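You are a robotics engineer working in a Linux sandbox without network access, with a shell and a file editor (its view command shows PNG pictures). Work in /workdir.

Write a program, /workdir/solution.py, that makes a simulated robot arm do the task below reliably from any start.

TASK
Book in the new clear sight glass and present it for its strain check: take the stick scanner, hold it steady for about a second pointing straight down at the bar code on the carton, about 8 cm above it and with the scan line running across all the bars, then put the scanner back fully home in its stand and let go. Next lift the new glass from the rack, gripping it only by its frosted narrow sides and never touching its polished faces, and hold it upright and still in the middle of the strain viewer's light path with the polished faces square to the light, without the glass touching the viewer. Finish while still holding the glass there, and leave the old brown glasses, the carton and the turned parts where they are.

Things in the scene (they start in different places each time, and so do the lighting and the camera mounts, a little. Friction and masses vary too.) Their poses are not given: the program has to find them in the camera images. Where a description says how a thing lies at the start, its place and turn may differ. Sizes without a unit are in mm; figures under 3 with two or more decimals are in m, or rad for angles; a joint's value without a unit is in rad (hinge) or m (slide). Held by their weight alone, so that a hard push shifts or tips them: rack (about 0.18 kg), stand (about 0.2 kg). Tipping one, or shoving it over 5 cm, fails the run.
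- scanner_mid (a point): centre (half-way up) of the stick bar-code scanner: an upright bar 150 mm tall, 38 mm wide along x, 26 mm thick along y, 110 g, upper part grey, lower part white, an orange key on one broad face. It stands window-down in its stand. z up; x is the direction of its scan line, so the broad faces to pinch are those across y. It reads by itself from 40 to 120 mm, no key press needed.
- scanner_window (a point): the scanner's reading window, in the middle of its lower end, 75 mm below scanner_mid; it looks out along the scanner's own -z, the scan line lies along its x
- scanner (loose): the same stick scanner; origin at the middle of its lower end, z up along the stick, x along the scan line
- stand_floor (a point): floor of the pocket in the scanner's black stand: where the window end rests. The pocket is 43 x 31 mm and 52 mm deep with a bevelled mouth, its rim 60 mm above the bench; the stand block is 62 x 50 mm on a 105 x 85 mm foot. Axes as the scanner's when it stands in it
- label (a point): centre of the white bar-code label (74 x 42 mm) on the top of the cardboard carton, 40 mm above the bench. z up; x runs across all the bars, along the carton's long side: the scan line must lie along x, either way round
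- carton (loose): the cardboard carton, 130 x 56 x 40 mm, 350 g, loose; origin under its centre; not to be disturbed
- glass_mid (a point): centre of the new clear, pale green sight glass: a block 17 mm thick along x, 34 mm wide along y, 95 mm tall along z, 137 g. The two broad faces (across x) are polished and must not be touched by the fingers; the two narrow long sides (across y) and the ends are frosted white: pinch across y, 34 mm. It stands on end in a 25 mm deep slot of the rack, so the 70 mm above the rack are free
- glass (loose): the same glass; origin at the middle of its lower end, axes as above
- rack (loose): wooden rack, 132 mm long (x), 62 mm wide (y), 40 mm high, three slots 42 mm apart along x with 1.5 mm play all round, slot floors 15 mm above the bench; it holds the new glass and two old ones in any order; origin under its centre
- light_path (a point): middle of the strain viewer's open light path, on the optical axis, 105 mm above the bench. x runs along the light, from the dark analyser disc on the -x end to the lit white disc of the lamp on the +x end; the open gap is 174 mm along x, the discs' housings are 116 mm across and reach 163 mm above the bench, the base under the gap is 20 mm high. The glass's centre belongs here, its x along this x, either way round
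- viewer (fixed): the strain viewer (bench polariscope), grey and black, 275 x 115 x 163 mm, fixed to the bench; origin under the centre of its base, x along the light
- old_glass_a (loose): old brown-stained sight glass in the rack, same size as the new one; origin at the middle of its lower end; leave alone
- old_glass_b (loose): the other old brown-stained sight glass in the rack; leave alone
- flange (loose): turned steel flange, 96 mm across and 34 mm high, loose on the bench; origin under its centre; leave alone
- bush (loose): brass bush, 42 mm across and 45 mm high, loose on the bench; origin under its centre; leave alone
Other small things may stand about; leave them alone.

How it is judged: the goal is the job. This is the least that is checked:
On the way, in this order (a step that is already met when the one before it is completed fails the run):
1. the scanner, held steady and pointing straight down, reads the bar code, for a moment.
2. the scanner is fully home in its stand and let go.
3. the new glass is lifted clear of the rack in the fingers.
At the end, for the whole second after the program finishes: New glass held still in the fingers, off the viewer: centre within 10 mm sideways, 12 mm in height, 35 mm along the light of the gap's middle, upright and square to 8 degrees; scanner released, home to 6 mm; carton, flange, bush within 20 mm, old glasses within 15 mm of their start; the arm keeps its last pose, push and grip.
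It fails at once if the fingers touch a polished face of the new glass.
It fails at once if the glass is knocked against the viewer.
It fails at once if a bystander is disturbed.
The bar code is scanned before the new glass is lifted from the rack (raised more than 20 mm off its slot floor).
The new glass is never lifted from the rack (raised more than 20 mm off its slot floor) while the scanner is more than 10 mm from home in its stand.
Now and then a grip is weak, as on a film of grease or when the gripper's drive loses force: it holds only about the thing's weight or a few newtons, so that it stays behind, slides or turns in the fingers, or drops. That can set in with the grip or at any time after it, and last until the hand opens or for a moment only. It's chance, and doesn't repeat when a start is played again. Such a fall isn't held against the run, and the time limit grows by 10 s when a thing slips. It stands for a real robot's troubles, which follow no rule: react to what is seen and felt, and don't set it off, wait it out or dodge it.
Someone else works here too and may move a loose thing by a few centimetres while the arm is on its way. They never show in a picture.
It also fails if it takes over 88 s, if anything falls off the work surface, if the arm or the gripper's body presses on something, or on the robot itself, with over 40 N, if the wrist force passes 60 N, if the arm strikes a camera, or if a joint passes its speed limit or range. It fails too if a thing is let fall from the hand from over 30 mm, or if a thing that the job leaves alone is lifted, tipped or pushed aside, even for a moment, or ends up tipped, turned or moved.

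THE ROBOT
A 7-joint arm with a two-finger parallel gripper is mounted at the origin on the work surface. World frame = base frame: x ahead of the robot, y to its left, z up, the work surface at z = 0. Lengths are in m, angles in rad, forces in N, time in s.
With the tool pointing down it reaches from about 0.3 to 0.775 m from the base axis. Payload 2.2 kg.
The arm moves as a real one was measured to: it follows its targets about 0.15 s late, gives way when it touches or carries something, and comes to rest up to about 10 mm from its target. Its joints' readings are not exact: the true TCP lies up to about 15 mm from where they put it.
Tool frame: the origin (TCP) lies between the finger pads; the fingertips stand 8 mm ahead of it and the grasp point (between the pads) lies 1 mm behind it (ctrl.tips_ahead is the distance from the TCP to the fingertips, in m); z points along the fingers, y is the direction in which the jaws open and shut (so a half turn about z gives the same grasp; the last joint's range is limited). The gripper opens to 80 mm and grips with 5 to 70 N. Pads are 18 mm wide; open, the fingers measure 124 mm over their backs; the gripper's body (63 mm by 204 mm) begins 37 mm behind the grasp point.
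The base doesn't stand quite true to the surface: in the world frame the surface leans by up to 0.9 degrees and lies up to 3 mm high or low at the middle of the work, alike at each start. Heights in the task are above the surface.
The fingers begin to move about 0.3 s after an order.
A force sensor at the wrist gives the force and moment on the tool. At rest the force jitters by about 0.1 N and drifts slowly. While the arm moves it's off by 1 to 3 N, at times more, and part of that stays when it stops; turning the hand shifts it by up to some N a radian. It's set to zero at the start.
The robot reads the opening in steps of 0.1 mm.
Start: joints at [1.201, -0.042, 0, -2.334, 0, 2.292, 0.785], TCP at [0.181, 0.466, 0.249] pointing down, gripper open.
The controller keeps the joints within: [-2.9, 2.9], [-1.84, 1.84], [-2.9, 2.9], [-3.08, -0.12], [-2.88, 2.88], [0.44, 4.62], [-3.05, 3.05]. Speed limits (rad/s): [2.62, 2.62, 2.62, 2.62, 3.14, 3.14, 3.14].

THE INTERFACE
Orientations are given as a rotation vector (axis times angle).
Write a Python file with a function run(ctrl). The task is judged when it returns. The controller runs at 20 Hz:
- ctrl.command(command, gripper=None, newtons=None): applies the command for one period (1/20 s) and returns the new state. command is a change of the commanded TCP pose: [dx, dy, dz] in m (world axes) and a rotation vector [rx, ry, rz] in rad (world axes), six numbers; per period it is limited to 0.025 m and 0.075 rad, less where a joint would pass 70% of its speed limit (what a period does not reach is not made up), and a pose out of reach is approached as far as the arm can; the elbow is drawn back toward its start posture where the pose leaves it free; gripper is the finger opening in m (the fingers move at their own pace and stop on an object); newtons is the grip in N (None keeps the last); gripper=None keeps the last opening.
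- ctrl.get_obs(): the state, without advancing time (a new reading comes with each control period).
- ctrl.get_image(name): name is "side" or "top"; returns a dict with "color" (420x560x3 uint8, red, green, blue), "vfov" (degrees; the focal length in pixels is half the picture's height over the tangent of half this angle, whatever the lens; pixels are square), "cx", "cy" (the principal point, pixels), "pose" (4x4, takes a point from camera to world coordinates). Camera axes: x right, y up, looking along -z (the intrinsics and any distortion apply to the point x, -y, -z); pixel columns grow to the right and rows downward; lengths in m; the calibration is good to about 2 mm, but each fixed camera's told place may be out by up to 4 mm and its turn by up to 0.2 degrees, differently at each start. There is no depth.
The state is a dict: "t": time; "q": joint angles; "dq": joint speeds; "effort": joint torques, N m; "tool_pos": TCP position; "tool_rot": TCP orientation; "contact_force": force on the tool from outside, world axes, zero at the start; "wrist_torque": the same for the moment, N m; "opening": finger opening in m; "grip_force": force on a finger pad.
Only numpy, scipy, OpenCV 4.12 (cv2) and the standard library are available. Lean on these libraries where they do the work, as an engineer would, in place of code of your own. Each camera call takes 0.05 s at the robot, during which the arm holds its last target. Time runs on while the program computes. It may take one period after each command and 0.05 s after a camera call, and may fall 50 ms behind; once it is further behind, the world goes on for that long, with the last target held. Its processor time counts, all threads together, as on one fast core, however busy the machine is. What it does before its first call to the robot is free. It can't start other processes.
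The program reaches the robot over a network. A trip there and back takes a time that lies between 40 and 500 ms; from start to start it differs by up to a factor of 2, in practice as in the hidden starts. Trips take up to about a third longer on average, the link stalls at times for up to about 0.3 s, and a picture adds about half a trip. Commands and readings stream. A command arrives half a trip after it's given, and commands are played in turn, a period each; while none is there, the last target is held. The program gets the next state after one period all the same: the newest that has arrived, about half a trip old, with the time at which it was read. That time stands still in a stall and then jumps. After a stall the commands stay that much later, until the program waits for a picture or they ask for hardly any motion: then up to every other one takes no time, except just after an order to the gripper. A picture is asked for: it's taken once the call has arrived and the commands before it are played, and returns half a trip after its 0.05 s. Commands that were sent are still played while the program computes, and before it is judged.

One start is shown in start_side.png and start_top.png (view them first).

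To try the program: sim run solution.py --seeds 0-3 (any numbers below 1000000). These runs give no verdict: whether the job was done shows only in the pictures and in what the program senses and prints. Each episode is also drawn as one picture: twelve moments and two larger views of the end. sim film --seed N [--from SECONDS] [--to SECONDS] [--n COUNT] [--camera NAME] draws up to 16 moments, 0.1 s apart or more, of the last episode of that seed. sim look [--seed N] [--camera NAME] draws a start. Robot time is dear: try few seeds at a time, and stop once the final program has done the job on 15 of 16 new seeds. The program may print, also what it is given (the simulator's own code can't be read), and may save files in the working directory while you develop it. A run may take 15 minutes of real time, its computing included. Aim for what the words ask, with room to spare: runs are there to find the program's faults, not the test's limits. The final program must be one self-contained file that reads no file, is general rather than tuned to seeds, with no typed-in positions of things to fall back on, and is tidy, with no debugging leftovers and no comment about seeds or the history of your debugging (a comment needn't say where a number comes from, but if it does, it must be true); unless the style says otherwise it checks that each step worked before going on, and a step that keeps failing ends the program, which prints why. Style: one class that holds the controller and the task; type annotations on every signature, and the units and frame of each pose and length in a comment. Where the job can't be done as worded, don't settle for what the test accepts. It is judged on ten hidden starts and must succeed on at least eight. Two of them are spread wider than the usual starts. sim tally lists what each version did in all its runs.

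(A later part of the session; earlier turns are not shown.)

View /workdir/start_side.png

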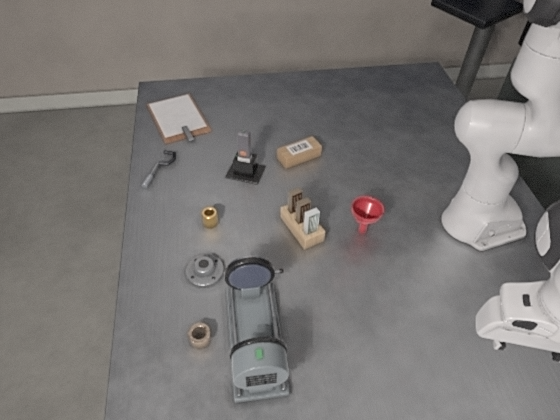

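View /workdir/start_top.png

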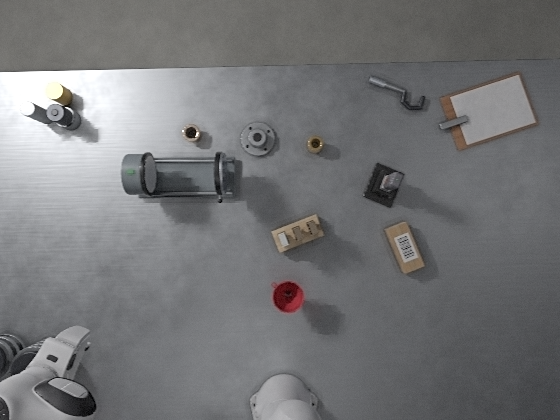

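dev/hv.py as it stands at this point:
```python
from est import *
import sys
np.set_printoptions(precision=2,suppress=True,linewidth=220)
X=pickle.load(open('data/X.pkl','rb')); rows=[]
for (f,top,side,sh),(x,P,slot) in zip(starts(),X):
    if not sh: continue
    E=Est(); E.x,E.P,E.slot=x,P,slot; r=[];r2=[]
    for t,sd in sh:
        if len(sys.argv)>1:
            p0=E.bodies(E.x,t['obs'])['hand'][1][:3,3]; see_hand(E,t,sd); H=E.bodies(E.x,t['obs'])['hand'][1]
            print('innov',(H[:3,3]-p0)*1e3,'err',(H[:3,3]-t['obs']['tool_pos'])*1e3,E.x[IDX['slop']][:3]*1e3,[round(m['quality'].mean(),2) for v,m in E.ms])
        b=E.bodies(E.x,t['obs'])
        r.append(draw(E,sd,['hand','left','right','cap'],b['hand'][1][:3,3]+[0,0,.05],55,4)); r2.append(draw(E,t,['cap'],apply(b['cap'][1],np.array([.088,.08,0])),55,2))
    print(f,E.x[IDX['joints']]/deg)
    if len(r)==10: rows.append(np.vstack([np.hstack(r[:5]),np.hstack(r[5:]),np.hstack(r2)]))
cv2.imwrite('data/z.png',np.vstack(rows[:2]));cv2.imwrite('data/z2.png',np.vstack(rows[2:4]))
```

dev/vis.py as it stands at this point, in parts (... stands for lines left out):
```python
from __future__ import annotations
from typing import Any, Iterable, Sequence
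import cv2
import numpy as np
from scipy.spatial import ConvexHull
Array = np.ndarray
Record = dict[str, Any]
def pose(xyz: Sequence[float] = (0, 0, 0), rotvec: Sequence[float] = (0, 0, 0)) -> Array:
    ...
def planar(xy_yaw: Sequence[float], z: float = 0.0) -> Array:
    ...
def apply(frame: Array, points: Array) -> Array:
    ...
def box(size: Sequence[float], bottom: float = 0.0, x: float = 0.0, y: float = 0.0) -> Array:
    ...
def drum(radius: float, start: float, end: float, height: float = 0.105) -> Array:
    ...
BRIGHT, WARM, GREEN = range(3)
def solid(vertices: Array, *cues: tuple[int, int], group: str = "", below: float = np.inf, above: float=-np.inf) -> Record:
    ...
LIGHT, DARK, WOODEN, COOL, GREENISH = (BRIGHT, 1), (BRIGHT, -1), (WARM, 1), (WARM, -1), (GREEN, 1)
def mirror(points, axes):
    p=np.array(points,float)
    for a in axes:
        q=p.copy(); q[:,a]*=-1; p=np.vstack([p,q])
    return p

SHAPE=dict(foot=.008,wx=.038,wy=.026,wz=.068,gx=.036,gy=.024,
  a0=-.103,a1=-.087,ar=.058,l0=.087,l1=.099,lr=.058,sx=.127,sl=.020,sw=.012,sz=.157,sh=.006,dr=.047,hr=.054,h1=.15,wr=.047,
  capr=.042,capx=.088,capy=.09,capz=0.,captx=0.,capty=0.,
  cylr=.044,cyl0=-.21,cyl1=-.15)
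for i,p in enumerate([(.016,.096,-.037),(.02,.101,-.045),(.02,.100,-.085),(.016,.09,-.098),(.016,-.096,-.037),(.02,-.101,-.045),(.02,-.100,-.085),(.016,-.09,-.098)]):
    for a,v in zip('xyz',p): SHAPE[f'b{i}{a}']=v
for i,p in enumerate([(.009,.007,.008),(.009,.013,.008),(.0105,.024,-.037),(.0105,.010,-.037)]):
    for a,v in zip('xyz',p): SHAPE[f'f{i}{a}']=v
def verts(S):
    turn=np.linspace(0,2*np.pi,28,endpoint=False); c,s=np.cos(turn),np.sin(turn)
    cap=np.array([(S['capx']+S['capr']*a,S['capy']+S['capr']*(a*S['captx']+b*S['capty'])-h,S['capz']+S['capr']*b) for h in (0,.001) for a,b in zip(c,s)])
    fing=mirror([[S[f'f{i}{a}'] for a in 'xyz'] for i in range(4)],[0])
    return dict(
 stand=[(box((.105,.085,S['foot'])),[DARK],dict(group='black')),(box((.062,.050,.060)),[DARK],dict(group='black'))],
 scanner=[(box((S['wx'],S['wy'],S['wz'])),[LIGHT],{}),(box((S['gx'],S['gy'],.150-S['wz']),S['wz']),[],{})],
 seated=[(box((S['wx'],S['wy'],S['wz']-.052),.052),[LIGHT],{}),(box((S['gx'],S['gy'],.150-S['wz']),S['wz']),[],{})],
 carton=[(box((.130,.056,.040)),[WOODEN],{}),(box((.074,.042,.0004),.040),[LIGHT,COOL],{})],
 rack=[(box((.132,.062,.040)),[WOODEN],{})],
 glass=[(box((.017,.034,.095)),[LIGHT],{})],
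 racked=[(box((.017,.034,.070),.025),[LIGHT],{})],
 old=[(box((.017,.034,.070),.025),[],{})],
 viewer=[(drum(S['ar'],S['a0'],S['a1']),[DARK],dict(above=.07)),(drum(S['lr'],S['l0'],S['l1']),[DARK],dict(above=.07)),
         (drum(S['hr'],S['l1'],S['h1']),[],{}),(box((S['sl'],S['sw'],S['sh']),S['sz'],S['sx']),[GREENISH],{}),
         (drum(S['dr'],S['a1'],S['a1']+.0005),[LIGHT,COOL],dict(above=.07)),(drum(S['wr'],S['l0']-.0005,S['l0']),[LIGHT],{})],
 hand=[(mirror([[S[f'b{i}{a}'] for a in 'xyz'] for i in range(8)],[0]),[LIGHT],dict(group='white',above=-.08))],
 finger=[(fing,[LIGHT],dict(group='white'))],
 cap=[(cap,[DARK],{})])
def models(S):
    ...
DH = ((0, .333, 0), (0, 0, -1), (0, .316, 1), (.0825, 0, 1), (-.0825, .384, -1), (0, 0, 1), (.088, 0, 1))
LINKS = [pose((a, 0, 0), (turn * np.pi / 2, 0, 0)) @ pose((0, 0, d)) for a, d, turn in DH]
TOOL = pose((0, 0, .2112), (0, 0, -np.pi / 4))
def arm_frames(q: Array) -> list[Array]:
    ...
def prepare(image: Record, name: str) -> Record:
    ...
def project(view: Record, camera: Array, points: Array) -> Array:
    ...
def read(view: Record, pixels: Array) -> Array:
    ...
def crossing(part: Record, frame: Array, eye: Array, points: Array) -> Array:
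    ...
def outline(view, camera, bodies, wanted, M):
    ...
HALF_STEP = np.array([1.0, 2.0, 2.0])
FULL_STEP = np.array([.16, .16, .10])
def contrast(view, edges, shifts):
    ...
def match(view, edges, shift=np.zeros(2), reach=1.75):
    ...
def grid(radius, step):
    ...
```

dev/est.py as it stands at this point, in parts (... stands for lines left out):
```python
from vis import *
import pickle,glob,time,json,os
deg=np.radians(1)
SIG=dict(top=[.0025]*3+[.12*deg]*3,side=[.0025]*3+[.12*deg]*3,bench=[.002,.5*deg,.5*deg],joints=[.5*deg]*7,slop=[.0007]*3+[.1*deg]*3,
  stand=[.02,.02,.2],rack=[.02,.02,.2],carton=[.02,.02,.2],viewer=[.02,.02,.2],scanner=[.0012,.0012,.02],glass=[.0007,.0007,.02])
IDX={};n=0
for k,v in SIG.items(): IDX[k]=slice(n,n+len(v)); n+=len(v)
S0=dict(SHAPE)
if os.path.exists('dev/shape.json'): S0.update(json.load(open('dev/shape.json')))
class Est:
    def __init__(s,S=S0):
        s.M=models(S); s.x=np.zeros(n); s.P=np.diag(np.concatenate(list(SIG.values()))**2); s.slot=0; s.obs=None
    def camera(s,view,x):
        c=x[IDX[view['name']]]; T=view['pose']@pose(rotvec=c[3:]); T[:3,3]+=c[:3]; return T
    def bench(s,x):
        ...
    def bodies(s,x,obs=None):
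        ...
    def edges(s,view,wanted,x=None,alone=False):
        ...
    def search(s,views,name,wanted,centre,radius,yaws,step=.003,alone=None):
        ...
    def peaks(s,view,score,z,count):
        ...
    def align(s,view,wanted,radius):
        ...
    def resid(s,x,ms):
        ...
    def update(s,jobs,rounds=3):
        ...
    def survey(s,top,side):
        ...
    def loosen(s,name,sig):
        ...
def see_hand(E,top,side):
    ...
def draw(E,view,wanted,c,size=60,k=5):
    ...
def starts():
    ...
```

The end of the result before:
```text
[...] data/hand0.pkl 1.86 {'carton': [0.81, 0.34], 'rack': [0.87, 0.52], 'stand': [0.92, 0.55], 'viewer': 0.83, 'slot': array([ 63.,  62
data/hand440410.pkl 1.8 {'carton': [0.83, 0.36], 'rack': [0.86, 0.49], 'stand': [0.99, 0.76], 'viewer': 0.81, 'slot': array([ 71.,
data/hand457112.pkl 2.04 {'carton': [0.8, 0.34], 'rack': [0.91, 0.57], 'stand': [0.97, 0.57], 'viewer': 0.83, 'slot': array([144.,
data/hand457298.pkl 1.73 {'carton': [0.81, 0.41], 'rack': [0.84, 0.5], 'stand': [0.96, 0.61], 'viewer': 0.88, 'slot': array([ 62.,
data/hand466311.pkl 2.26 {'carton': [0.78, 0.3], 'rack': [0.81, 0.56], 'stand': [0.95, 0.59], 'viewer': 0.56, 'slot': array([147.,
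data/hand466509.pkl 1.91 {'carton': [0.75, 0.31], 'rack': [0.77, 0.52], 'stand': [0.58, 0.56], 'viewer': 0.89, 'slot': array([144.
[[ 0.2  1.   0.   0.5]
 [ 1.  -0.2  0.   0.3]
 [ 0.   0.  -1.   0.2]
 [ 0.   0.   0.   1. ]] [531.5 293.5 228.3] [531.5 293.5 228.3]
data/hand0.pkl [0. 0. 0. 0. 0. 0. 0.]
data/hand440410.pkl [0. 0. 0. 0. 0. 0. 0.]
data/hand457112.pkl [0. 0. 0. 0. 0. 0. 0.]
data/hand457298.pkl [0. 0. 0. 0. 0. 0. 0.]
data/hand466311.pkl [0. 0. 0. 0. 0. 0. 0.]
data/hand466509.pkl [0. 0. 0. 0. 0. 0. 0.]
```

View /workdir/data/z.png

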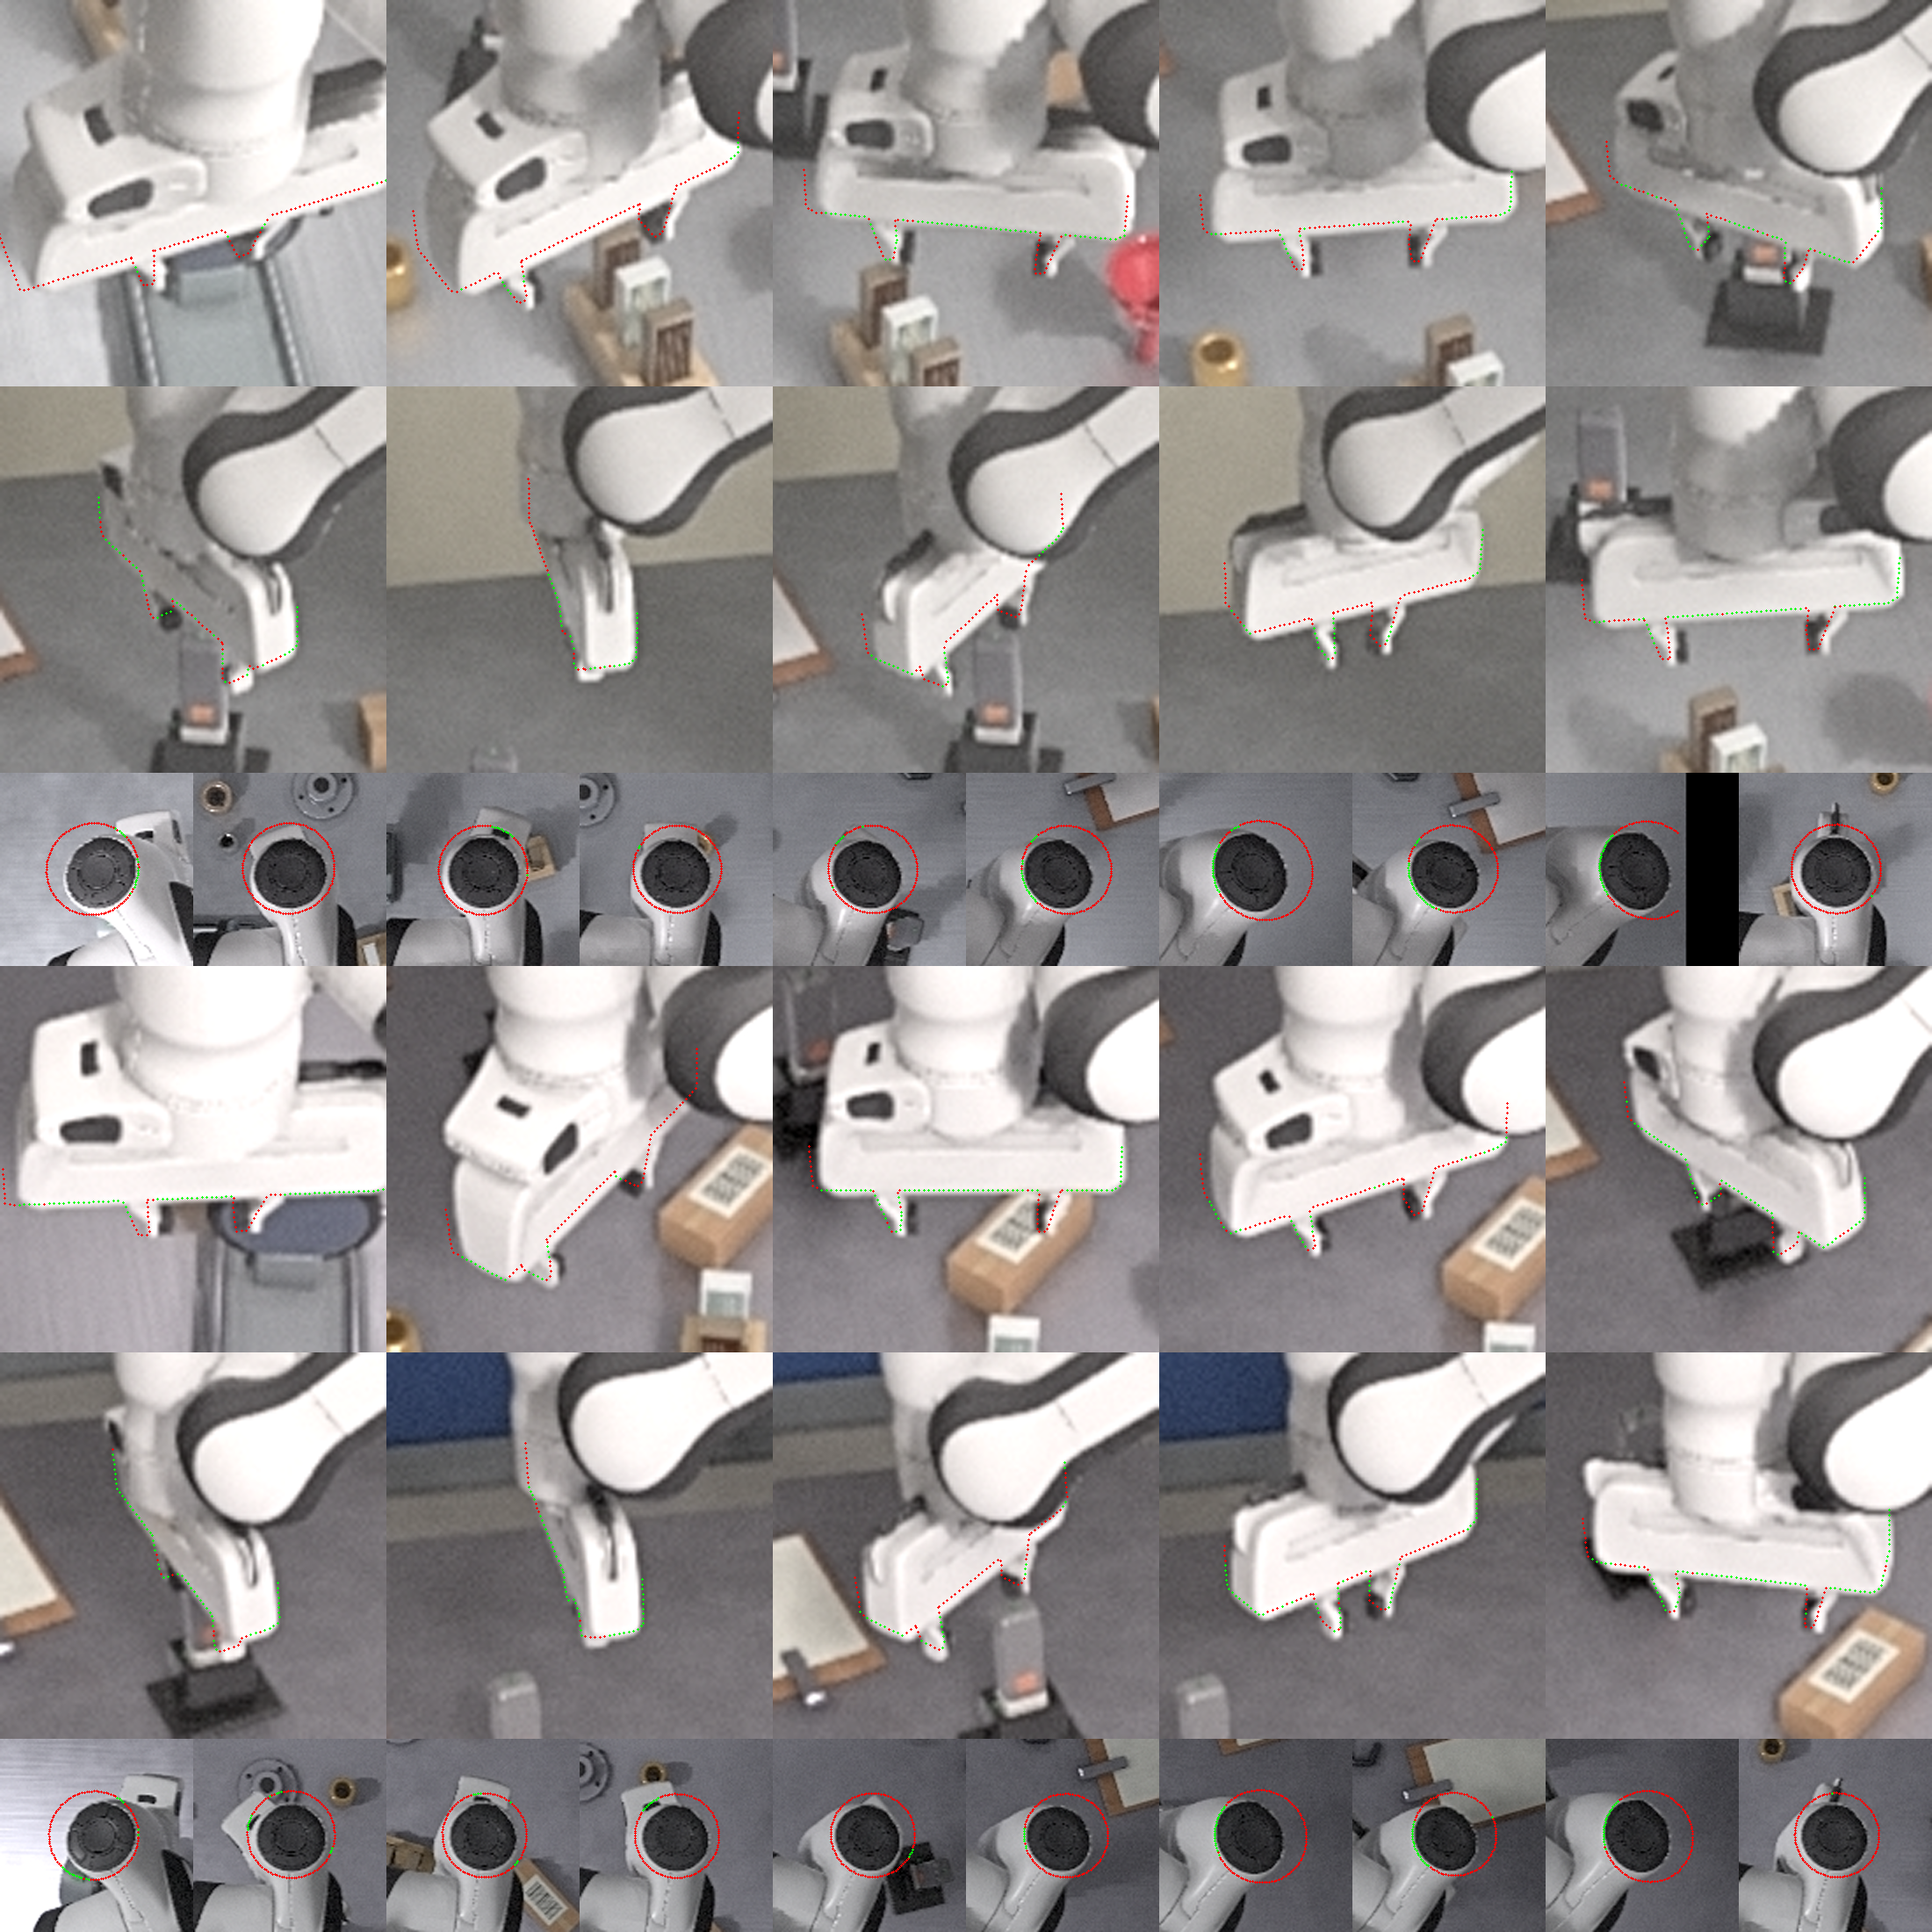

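```bash
cd /workdir; export OMP_NUM_THREADS=1
python3 - <<'E'
s=open('dev/vis.py').read()
s=s.replace("capr=.042,capx=.088,capy=.09,","capr=.034,capx=.088,capy=.078,px=.018,py=.007,pz0=-.010,pz1=.008,pyi=0.,")
s=s.replace("finger=[(fing,[LIGHT],dict(group='white'))]","finger=[(fing,[LIGHT],dict(group='white')),(box((S['px'],S['py']-S['pyi'],S['pz1']-S['pz0']),S['pz0'],0,(S['py']+S['pyi'])/2),[DARK],{})]")
s=s.replace("(.016,.096,-.037),(.02,.101,-.045),(.02,.100,-.085),(.016,.09,-.098),(.016,-.096,-.037),(.02,-.101,-.045),(.02,-.100,-.085),(.016,-.09,-.098)","(.015,.094,-.038),(.018,.100,-.046),(.019,.098,-.085),(.016,.09,-.098),(.015,-.094,-.038),(.018,-.100,-.046),(.019,-.098,-.085),(.016,-.09,-.098)")
s=s.replace("sx=.127","sx=.122")
open('dev/vis.py','w').write(s)
E
cat > dev/ba.py <<'E'
from est import *
import sys
from multiprocessing import Pool
np.set_printoptions(precision=2,suppress=True,linewidth=220)
D=list(starts()); W=['stand','scanner','rack','glass','carton','viewer']
keys=[k for k in SHAPE if k not in('a1','gx','gy','hr','h1','cylr','cyl0','cyl1','pyi')]
def init(i):
    f,top,side,sh=D[i]; E=Est(); sc=E.survey(top,side)
    if min(sc['stand'][0],sc['viewer'])<.65: return None
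    x0=E.x.copy()
    for t,sd in sh: see_hand(E,t,sd)
    E.x[IDX['slop']]=0
    return E.x,E.slot,np.zeros((len(sh),6))
def lin(a):
    i,(x,slot,sl),S=a; f,top,side,sh=D[i]; E=Est(S); E.slot=slot
    V0=verts(S); dV=[verts({**S,k:S[k]+1e-5}) for k in keys]
    N=n+sl.size; ns=len(keys); H=np.zeros((N+ns,N+ns)); g=np.zeros(N+ns); cost=[]
    for k,jobs in enumerate([[(top,W),(side,W)]]+[[(t,['cap']),(sd,['hand','left','right','cap'])] for t,sd in sh]):
        E.x=x.copy()
        if k: E.x[IDX['slop']]=sl[k-1]
        ms=[m for m in (E.align(v,w,0) for v,w in jobs) if m]
        for v,m in ms: m['groups']={kk:np.flatnonzero(m['body']==kk) for kk in set(m['body'])}
        q=np.concatenate([m['quality']**2/np.where(m['channel']==0,1.,2.)**2 for v,m in ms])
        r=E.resid(E.x,ms); J=np.zeros((len(r),N+ns)); J[:,:n]=np.array([E.resid(E.x+1e-5*e,ms)-r for e in np.eye(n)]).T/1e-5
        if k: J[:,n+6*k-6:n+6*k]=J[:,IDX['slop']]
        J[:,IDX['slop']]=0
        b=E.bodies(E.x,jobs[0][0].get('obs'))
        for c,V in enumerate(dV):
            ms2=[];ch=False
            for v,m in ms:
                loc=m['local'].copy()
                for name,ii in m['groups'].items():
                    for p,(vv,_,_) in enumerate(V[b[name][0]]):
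                        if np.array_equal(vv,V0[b[name][0]][p][0]): continue
                        jj=ii[m['part'][ii]==p]; loc[jj]=vv[m['i'][jj]]*(1-m['share'][jj])+vv[m['j'][jj]]*m['share'][jj]; ch=True
                ms2.append((v,dict(m,local=loc)))
            if ch: J[:,N+c]=(E.resid(E.x,ms2)-r)/1e-5
        w=q/(1+(r/.7)**2); H+=J.T@(w[:,None]*J); g-=J.T@(w*r); cost.append(w.sum()/len(w))
    sig=np.r_[np.concatenate(list(SIG.values())),np.tile(SIG['slop'],len(sh))]; cur=np.r_[x,sl.ravel()]
    for k in ('stand','rack','carton','viewer'): cur[IDX[k]]=0
    H[:N,:N]+=np.diag(sig**-2.); g[:N]-=cur/sig**2
    A=np.linalg.solve(H[:N,:N],np.c_[g[:N],H[:N,N:]])
    return H[N:,N:]-H[N:,:N]@A[:,1:],g[N:]-H[N:,:N]@A[:,0],A,cost
if __name__=='__main__':
  with Pool(4) as p:
    st=p.map(init,range(len(D))); ids=[i for i in range(len(D)) if st[i]]; S=dict(S0)
    sig=np.array([.3 if k.startswith('capt') else .02 if k[0] in 'cs' else .002 if k[0] in 'bfp' else .005 for k in keys])
    for it in range(int(sys.argv[1])):
        R=p.map(lin,[(i,st[i],S) for i in ids])
        d=np.linalg.solve(sum(r[0] for r in R)+np.diag(sig**-2),sum(r[1] for r in R)-np.array([S[k]-SHAPE[k] for k in keys])/sig**2)
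        for k,v in zip(keys,d): S[k]+=v
        for i,r in zip(ids,R):
            dx=r[2][:,0]-r[2][:,1:]@d; st[i]=(st[i][0]+dx[:n],st[i][1],st[i][2]+dx[n:].reshape(-1,6))
        print(it,np.mean([r[3][0] for r in R]),np.mean([c for r in R for c in r[3][1:]]),abs(d).max())
    print({k:round(float(v)*1e3,1) for k,v in S.items()}); json.dump(S,open('dev/shape.json','w'))
    for i in ids:
        x=st[i][0]; print(D[i][0][5:],x[IDX['bench']]*[1e3,57,57],x[IDX['top']]*np.repeat([1e3,57],3),x[IDX['side']]*np.repeat([1e3,57],3),x[IDX['scanner']]*[1e3,1e3,57])
        if len(st[i][2]): print('     ',x[IDX['joints']]/deg,st[i][2].std(0)*np.repeat([1e3,57],3))
E
time python3 dev/ba.py 14; python3 dev/est.py >/dev/null;  python3 dev/hv.py 1
```

View /workdir/data/z.png

```text
0 0.4000084649100698 0.5686011877827069 0.11845327465422664
1 0.4698828485539041 0.7038146493048795 0.05287363645727494
2 0.47796366557361125 0.7628574490090286 0.015352848385322504
3 0.47869259692770794 0.7737135560978864 0.005962703741166414
4 0.4782627192922969 0.7751460424194472 0.0023039856380379664
5 0.47867534024982095 0.7750186280605265 0.0012408374326371065
6 0.4782525362169554 0.7748486719163944 0.002031788585331351
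7 0.47110819473876586 0.775054960969539 0.009004818661455836
8 0.473814926234114 0.7745923591594309 0.0022517147771967208
9 0.47770978478026216 0.7748074319407217 0.001860384351492799
10 0.4779691120140029 0.7750216609106063 0.0011289559476247624
11 0.47846527468430644 0.7747034305120851 0.0011207039230819575
12 0.4781915793033796 0.7746932754796303 0.0011264330434403705
13 0.47872953587796047 0.7750395366057058 0.001963360629115817
{'foot': 4.4, 'wx': 39.3, 'wy': 32.6, 'wz': 49.9, 'gx': 36.0, 'gy': 24.0, 'a0': -100.9, 'a1': -87.0, 'ar': 56.0, 'l0': 89.3, 'l1': 98.5, 'lr': 56.5, 'sx': 122.0, 'sl': 19.2, 'sw': 12.3, 'sz': 161.3, 'sh': 1.0, 'dr': 47.2, 'hr': 54.0, 'h1': 150.0, 'wr': 48.0, 'capr': 34.0, 'capx': 89.2, 'capy': 72.0, 'px': 16.2, 'py': 7.8, 'pz0': -8.7, 'pz1': 7.3, 'pyi': 0.0, 'capz': 1.5, 'captx': -197.0, 'capty': -48.9, 'cylr': 44.0, 'cyl0': -210.0, 'cyl1': -150.0, 'b0x': 17.3, 'b0y': 90.9, 'b0z': -38.8, 'b1x': 16.7, 'b1y': 100.3, 'b1z': -46.8, 'b2x': 20.9, 'b2y': 97.7, 'b2z': -84.7, 'b3x': 16.0, 'b3y': 90.0, 'b3z': -98.0, 'b4x': 16.5, 'b4y': -93.8, 'b4z': -38.6, 'b5x': 15.6, 'b5y': -100.3, 'b5z': -47.9, 'b6x': 17.8, 'b6y': -96.5, 'b6z': -84.9, 'b7x': 16.0, 'b7y': -90.0, 'b7z': -98.0, 'f0x': 8.7, 'f0y': 8.1, 'f0z': 4.8, 'f1x': 7.8, 'f1y': 12.4, 'f1z': 10.6, 'f2x': 11.9, 'f2y': 26.9, 'f2z': -36.0, 'f3x': 9.3, 'f3y': 12.0, 'f3z': -36.8}
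cap0.pkl [-0.49 -0.22 -0.13] [-1.72  0.03 -0.66 -0.08  0.01 -0.06] [ 1.71 -0.03  1.42  0.01 -0.03  0.03] [-0.86  0.63  0.02]
cap1.pkl [-0.45 -0.46 -0.23] [ 0.67 -1.75  0.06  0.01  0.08  0.  ] [-0.67  1.75  0.64 -0.06  0.04 -0.  ] [ 0.73 -1.25 -0.27]
cap10.pkl [-0.51 -0.25 -0.44] [-0.42  2.24  0.45 -0.04 -0.06 -0.1 ] [ 0.41 -2.24  0.34  0.02  0.04  0.06] [ 0.7  -0.21 -0.  ]
cap11.pkl [ 0.24 -0.32 -0.4 ] [ 2.24  0.48 -0.17  0.09  0.01  0.05] [-2.24 -0.49 -0.2  -0.02  0.08 -0.05] [0.24 0.36 0.02]
cap12.pkl [-0.12 -0.31 -0.43] [-0.41  0.96  1.28 -0.   -0.01 -0.15] [ 0.4  -0.97 -1.09 -0.06  0.1   0.08] [-0.14 -0.53 -0.14]
cap13.pkl [ 0.42 -0.37 -0.49] [-1.19  0.17 -0.93 -0.07  0.03  0.  ] [ 1.19 -0.18  0.27 -0.04 -0.04 -0.02] [ 0.74  0.11 -0.07]
cap2.pkl [-0.6  -0.27 -0.75] [ 0.41  0.96 -0.67  0.   -0.05 -0.05] [-0.42 -0.96  1.61  0.07  0.07  0.02] [1.1  0.02 0.17]
cap3.pkl [-0.84 -0.18 -0.05] [ 0.49  0.83  0.48  0.01 -0.03 -0.13] [-0.49 -0.83  0.83  0.02  0.1   0.1 ] [ 0.57 -0.62 -0.05]
cap4.pkl [ 0.76 -0.43 -0.06] [ 0.03  1.75 -0.58 -0.01 -0.03  0.03] [-0.03 -1.76 -0.6  -0.03 -0.03 -0.02] [-0.37  0.52  0.04]
cap5.pkl [ 0.28 -0.27 -0.3 ] [-0.07  0.03 -0.82  0.02 -0.02 -0.05] [ 0.07 -0.04  0.39  0.02  0.06  0.02] [ 0.39  0.41 -0.19]
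cap6.pkl [ 0.03 -0.6  -0.67] [ 0.84  1.33 -0.79  0.01 -0.03  0.09] [-0.84 -1.34  0.74  0.02 -0.01 -0.08] [-0.01  0.   -0.01]
cap7.pkl [-0.22 -0.44 -0.49] [ 0.82  1.44  0.38  0.   -0.03 -0.02] [-0.83 -1.44 -0.04 -0.01  0.04  0.01] [ 0.73 -0.14 -0.02]
cap8.pkl [ 0.29 -0.39 -0.37] [-0.9   0.3  -0.35 -0.05  0.05 -0.02] [ 0.9  -0.31 -0.1  -0.08 -0.01 -0.  ] [0.23 0.49 0.04]
cap9.pkl [-1.13 -0.25 -0.51] [-1.02  0.12 -0.58 -0.07 -0.05 -0.07] [ 1.   -0.12  2.34  0.1   0.01  0.05] [-0.25  0.85 -0.2 ]
hand0.pkl [-0.1  -0.38 -0.74] [-2.11 -0.52 -1.28 -0.09 -0.04 -0.06] [-3.5  -2.12  1.79  0.11  0.14  0.02] [1.14 0.02 0.12]
      [ 0.03  0.25  0.38 -0.26  0.53 -0.17  0.19] [0.15 0.23 0.18 0.02 0.02 0.01]
hand440410.pkl [-0.33 -0.36 -0.53] [ 2.28  0.08 -0.72 -0.07 -0.09 -0.07] [ 0.66  0.98 -0.03  0.   -0.05  0.15] [0.89 0.2  0.03]
      [-0.05  0.18  0.35 -0.43  0.44 -0.21  0.22] [0.38 0.15 0.19 0.01 0.02 0.01]
hand457112.pkl [-1.26 -0.33 -0.3 ] [ 1.38 -0.02 -0.29 -0.07 -0.11 -0.15] [1.54 2.77 0.63 0.02 0.02 0.21] [-0.23  0.57  0.01]
      [-0.05  0.31  0.33 -0.33  0.6  -0.22  0.09] [0.2  0.16 0.22 0.02 0.02 0.01]
hand457298.pkl [-1.28 -0.49 -0.55] [ 2.53 -3.59  1.24  0.04  0.07 -0.01] [-0.7   2.54  0.26 -0.12  0.03  0.01] [ 1.28 -0.01  0.01]
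      [ 0.1   0.3   0.32 -0.35  0.49 -0.12  0.12] [0.23 0.14 0.22 0.02 0.02 0.01]
innov [-2.72  3.03 -5.04] err [-2.72  3.03 -5.04] [0.18 0.24 0.06] [np.float64(1.0), np.float64(0.87), np.float64(0.9)]
innov [-0.02  0.49 -0.18] err [-1.77  4.51 -5.12] [0.06 0.27 0.16] [np.float64(1.0), np.float64(0.9), np.float64(0.87)]
innov [-0.51  0.08  0.19] err [-1.83  3.29 -3.82] [-0.02 -0.14 -0.01] [np.float64(0.99), np.float64(0.97), np.float64(0.87)]
innov [-0.02  0.66 -0.04] err [-1.13  5.44 -5.39] [0.24 0.01 0.03] [np.float64(1.0), np.float64(0.95), np.float64(0.94)]
innov [-0.56  0.79  0.45] err [ 0.01  6.25 -5.13] [ 0.18 -0.34 -0.21] [np.float64(1.0), np.float64(0.93), np.float64(0.99)]
innov [-0.41 -0.03 -0.1 ] err [ 0.65  5.82 -4.74] [-0.02 -0.25 -0.1 ] [np.float64(1.0), np.float64(0.76), np.float64(0.97)]
innov [-0.27  0.4  -0.2 ] err [ 0.22  6.87 -5.85] [-0.28 -0.45  0.07] [np.float64(1.0), np.float64(0.74), np.float64(0.99)]
innov [-0.87 -0.04 -0.06] err [ 0.52  5.79 -4.84] [-0.26  0.13  0.15] [np.float64(1.0), np.float64(0.95)]
data/hand0.pkl [ 0.02  0.28  0.39 -0.24  0.53 -0.16  0.16]
innov [-6.06  1.68 -5.34] err [-6.06  1.68 -5.34] [-0.   -0.11  0.01] [np.float64(1.0), np.float64(0.74), np.float64(0.89)]
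innov [ 0.74 -0.6  -0.07] err [-4.41  2.85 -5.01] [-0.29 -0.08  0.07] [np.float64(1.0), np.float64(0.79), np.float64(0.92)]
innov [ 0.47 -0.46  0.36] err [-4.25  2.03 -4.07] [-0.63 -0.12 -0.25] [np.float64(1.0), np.float64(0.85), np.float64(0.88)]
innov [ 0.1   0.46 -0.27] err [-3.43  3.61 -5.14] [-0.   -0.11  0.02] [np.float64(1.0), np.float64(0.92), np.float64(0.99)]
innov [-0.14  0.32  0.03] err [-2.44  4.81 -5.42] [ 0.12 -0.16  0.03] [np.float64(1.0), np.float64(0.81), np.float64(0.99)]
innov [-0.22  0.26 -0.21] err [-1.82  5.4  -5.73] [ 0.11 -0.21  0.2 ] [np.float64(1.0), np.float64(0.75), np.float64(0.99)]
innov [-0.12 -0.14  0.09] err [-0.78  5.19 -5.35] [0.05 0.06 0.09] [np.float64(1.0), np.float64(0.59)]
innov [-0.24  0.08 -0.3 ] err [-2.06  5.4  -5.9 ] [-0.2   0.1   0.25] [np.float64(1.0), np.float64(0.77), np.float64(0.99)]
innov [-0.06 -0.1   0.06] err [-0.43  5.4  -5.57] [-0.05  0.07  0.18] [np.float64(1.0), np.float64(0.83)]
innov [ 0.05 -0.76  0.16] err [-4.38  2.68 -4.71] [ 0.69 -0.02 -0.05] [np.float64(1.0), np.float64(0.89), np.float64(0.82)]
data/hand440410.pkl [-0.05  0.19  0.35 -0.42  0.44 -0.19  0.21]
innov [-5.55 -0.29 -5.61] err [-5.55 -0.29 -5.61] [-0.02 -0.11 -0.02] [np.float64(1.0), np.float64(0.94), np.float64(0.93)]
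innov [ 1.1   0.72 -0.15] err [-4.17  2.56 -5.57] [-0.34  0.11  0.13] [np.float64(1.0), np.float64(0.86), np.float64(0.87)]
innov [0.66 0.13 0.59] err [-3.93  2.58 -4.44] [-0.33  0.1  -0.33] [np.float64(0.99), np.float64(0.91), np.float64(0.8)]
innov [ 0.05  0.04 -0.38] err [-3.51  3.11 -5.35] [-0.18  0.01  0.05] [np.float64(1.0), np.float64(0.94), np.float64(0.92)]
innov [ 0.14  0.63 -0.2 ] err [-2.64  4.56 -5.82] [ 0.21 -0.05  0.17] [np.float64(1.0), np.float64(0.87), np.float64(0.67)]
innov [-0.27  0.3   0.06] err [-2.14  5.24 -6.02] [ 0.12 -0.21  0.06] [np.float64(1.0), np.float64(0.88), np.float64(0.66)]
innov [ 0.07 -0.23 -0.01] err [-0.91  5.1  -5.8 ] [0.11 0.14 0.02] [np.float64(1.0), np.float64(0.68)]
innov [ 0.02  0.2  -0.96] err [-1.48  5.45 -7.29] [-0.06 -0.04  0.49] [np.float64(1.0), np.float64(0.89), np.float64(1.0)]
innov [ 0.14 -0.31  0.69] err [-0.72  5.   -5.55] [ 0.17  0.09 -0.19] [np.float64(1.0), np.float64(0.93)]
innov [ 0.13 -0.22 -0.22] err [-3.54  3.9  -5.47] [ 0.32 -0.06 -0.04] [np.float64(1.0), np.float64(0.95), np.float64(0.79)]
data/hand457112.pkl [-0.06  0.31  0.34 -0.34  0.57 -0.21  0.11]
innov [-6.07  1.77 -5.67] err [-6.07  1.77 -5.67] [ 0.04 -0.08  0.05] [np.float64(0.99), np.float64(0.85), np.float64(0.89)]
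innov [ 0.07 -0.06  0.2 ] err [-4.26  4.47 -5.5 ] [ 0.04 -0.06 -0.08] [np.float64(1.0), np.float64(0.86), np.float64(0.86)]
innov [ 0.4  -0.54  0.15] err [-3.93  3.8  -4.84] [-0.31 -0.02 -0.28] [np.float64(1.0), np.float64(0.93), np.float64(0.9)]
innov [-0.33  0.33  0.14] err [-3.52  4.84 -5.03] [ 0.11 -0.22 -0.37] [np.float64(1.0), np.float64(0.92), np.float64(0.87)]
innov [-0.02 -0.06 -0.08] err [-2.94  5.43 -5.53] [ 0.04 -0.08 -0.17] [np.float64(1.0), np.float64(0.93), np.float64(0.65)]
innov [-0.11  0.47  0.34] err [-1.8   6.39 -5.31] [ 0.1  -0.25 -0.3 ] [np.float64(1.0), np.float64(0.85), np.float64(0.98)]
innov [-0.07 -0.03 -0.31] err [ 0.02  6.37 -5.56] [ 0.07 -0.14 -0.03] [np.float64(1.0), np.float64(0.83)]
innov [-0.38 -0.1  -0.73] err [-1.17  6.68 -6.79] [-0.36  0.06  0.24] [np.float64(1.0), np.float64(0.84), np.float64(0.93)]
innov [ 0.24 -0.43  0.47] err [ 0.12  5.73 -5.14] [-0.01  0.1  -0.26] [np.float64(1.0), np.float64(0.94)]
innov [ 0.26 -0.46 -0.2 ] err [-3.3   4.21 -4.89] [ 0.38 -0.21 -0.14] [np.float64(1.0), np.float64(0.96), np.float64(0.87)]
data/hand457298.pkl [ 0.11  0.29  0.31 -0.37  0.46 -0.11  0.14]
innov [-5.22  2.43 -5.58] err [-5.22  2.43 -5.58] [ 0.12  0.04 -0.01] [np.float64(0.99), np.float64(0.98), np.float64(0.96)]
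innov [ 0.59 -0.14 -0.54] err [-3.76  3.82 -6.03] [-0.14  0.06  0.35] [np.float64(1.0), np.float64(0.94), np.float64(0.91)]
innov [ 0.07 -0.12  0.62] err [-3.4   3.47 -4.63] [-0.19 -0.11 -0.17] [np.float64(1.0), np.float64(0.93), np.float64(0.76)]
innov [ 0.01 -0.04 -0.6 ] err [-2.65  4.75 -6.47] [ 0.04 -0.17  0.17] [np.float64(1.0), np.float64(0.9), np.float64(0.71)]
innov [-0.14  0.34  0.14] err [-2.    5.6  -6.61] [ 0.11 -0.25  0.  ] [np.float64(1.0), np.float64(0.91), np.float64(0.62)]
innov [-0.16 -0.07  0.15] err [-1.59  5.57 -5.92] [ 0.03 -0.13 -0.09] [np.float64(1.0), np.float64(0.92), np.float64(0.73)]
innov [-0.22 -0.03 -0.11] err [-0.02  5.69 -6.49] [-0.1  -0.16  0.07] [np.float64(1.0), np.float64(0.79)]
innov [-0.09  0.13 -0.08] err [-0.91  6.13 -6.74] [-0.12 -0.19  0.07] [np.float64(1.0), np.float64(0.77), np.float64(0.71)]
innov [-0.42 -0.08  0.05] err [ 0.06  5.56 -5.98] [-0.1   0.09  0.06] [np.float64(1.0), np.float64(0.93)]
innov [ 0.13 -0.38  0.18] err [-3.41  4.15 -5.21] [ 0.25 -0.06 -0.18] [np.float64(1.0), np.float64(0.91), np.float64(0.74)]
data/hand466311.pkl [-0.03  0.34  0.38 -0.32  0.55 -0.17  0.05]
innov [-3.83 -0.41 -5.25] err [-3.83 -0.41 -5.25] [ 0.01 -0.02 -0.  ] [np.float64(1.0), np.float64(0.96), np.float64(0.9)]
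innov [1.09 1.19 0.2 ] err [-2.75  2.18 -4.71] [-0.31  0.29 -0.07] [np.float64(1.0), np.float64(0.9), np.float64(0.89)]
innov [0.41 0.23 0.41] err [-2.61  2.   -3.81] [-0.24  0.08 -0.39] [np.float64(1.0), np.float64(0.97), np.float64(0.93)]
innov [-0.01  0.14 -0.16] err [-2.35  2.63 -4.53] [-0.06  0.01 -0.2 ] [np.float64(1.0), np.float64(0.93), np.float64(0.84)]
innov [-0.02  0.83  0.25] err [-1.77  3.87 -4.32] [ 0.26 -0.01 -0.29] [np.float64(1.0), np.float64(0.87), np.float64(0.95)]
innov [-0.28  0.63 -0.09] err [-1.12  5.   -4.76] [ 0.26 -0.17 -0.13] [np.float64(1.0), np.float64(0.96), np.float64(0.99)]
innov [-0.1  -0.12  0.01] err [-0.32  4.62 -4.54] [ 0.17  0.09 -0.17] [np.float64(1.0), np.float64(0.81)]
innov [-0.02  0.35 -0.79] err [-0.55  5.34 -5.83] [-0.02 -0.15  0.33] [np.float64(1.0), np.float64(0.81)]
innov [ 0.02 -0.29  0.33] err [ 0.42  4.44 -4.56] [ 0.26 -0.01 -0.04] [np.float64(1.0), np.float64(0.96)]
innov [ 0.09 -0.21  0.05] err [-3.14  2.96 -4.07] [ 0.47 -0.07 -0.13] [np.float64(1.0), np.float64(0.91), np.float64(0.91)]
data/hand466509.pkl [ 0.1   0.28  0.23 -0.24  0.37 -0.22  0.27]

real	0m43.366s
user	1m54.846s
sys	0m1.097s
```

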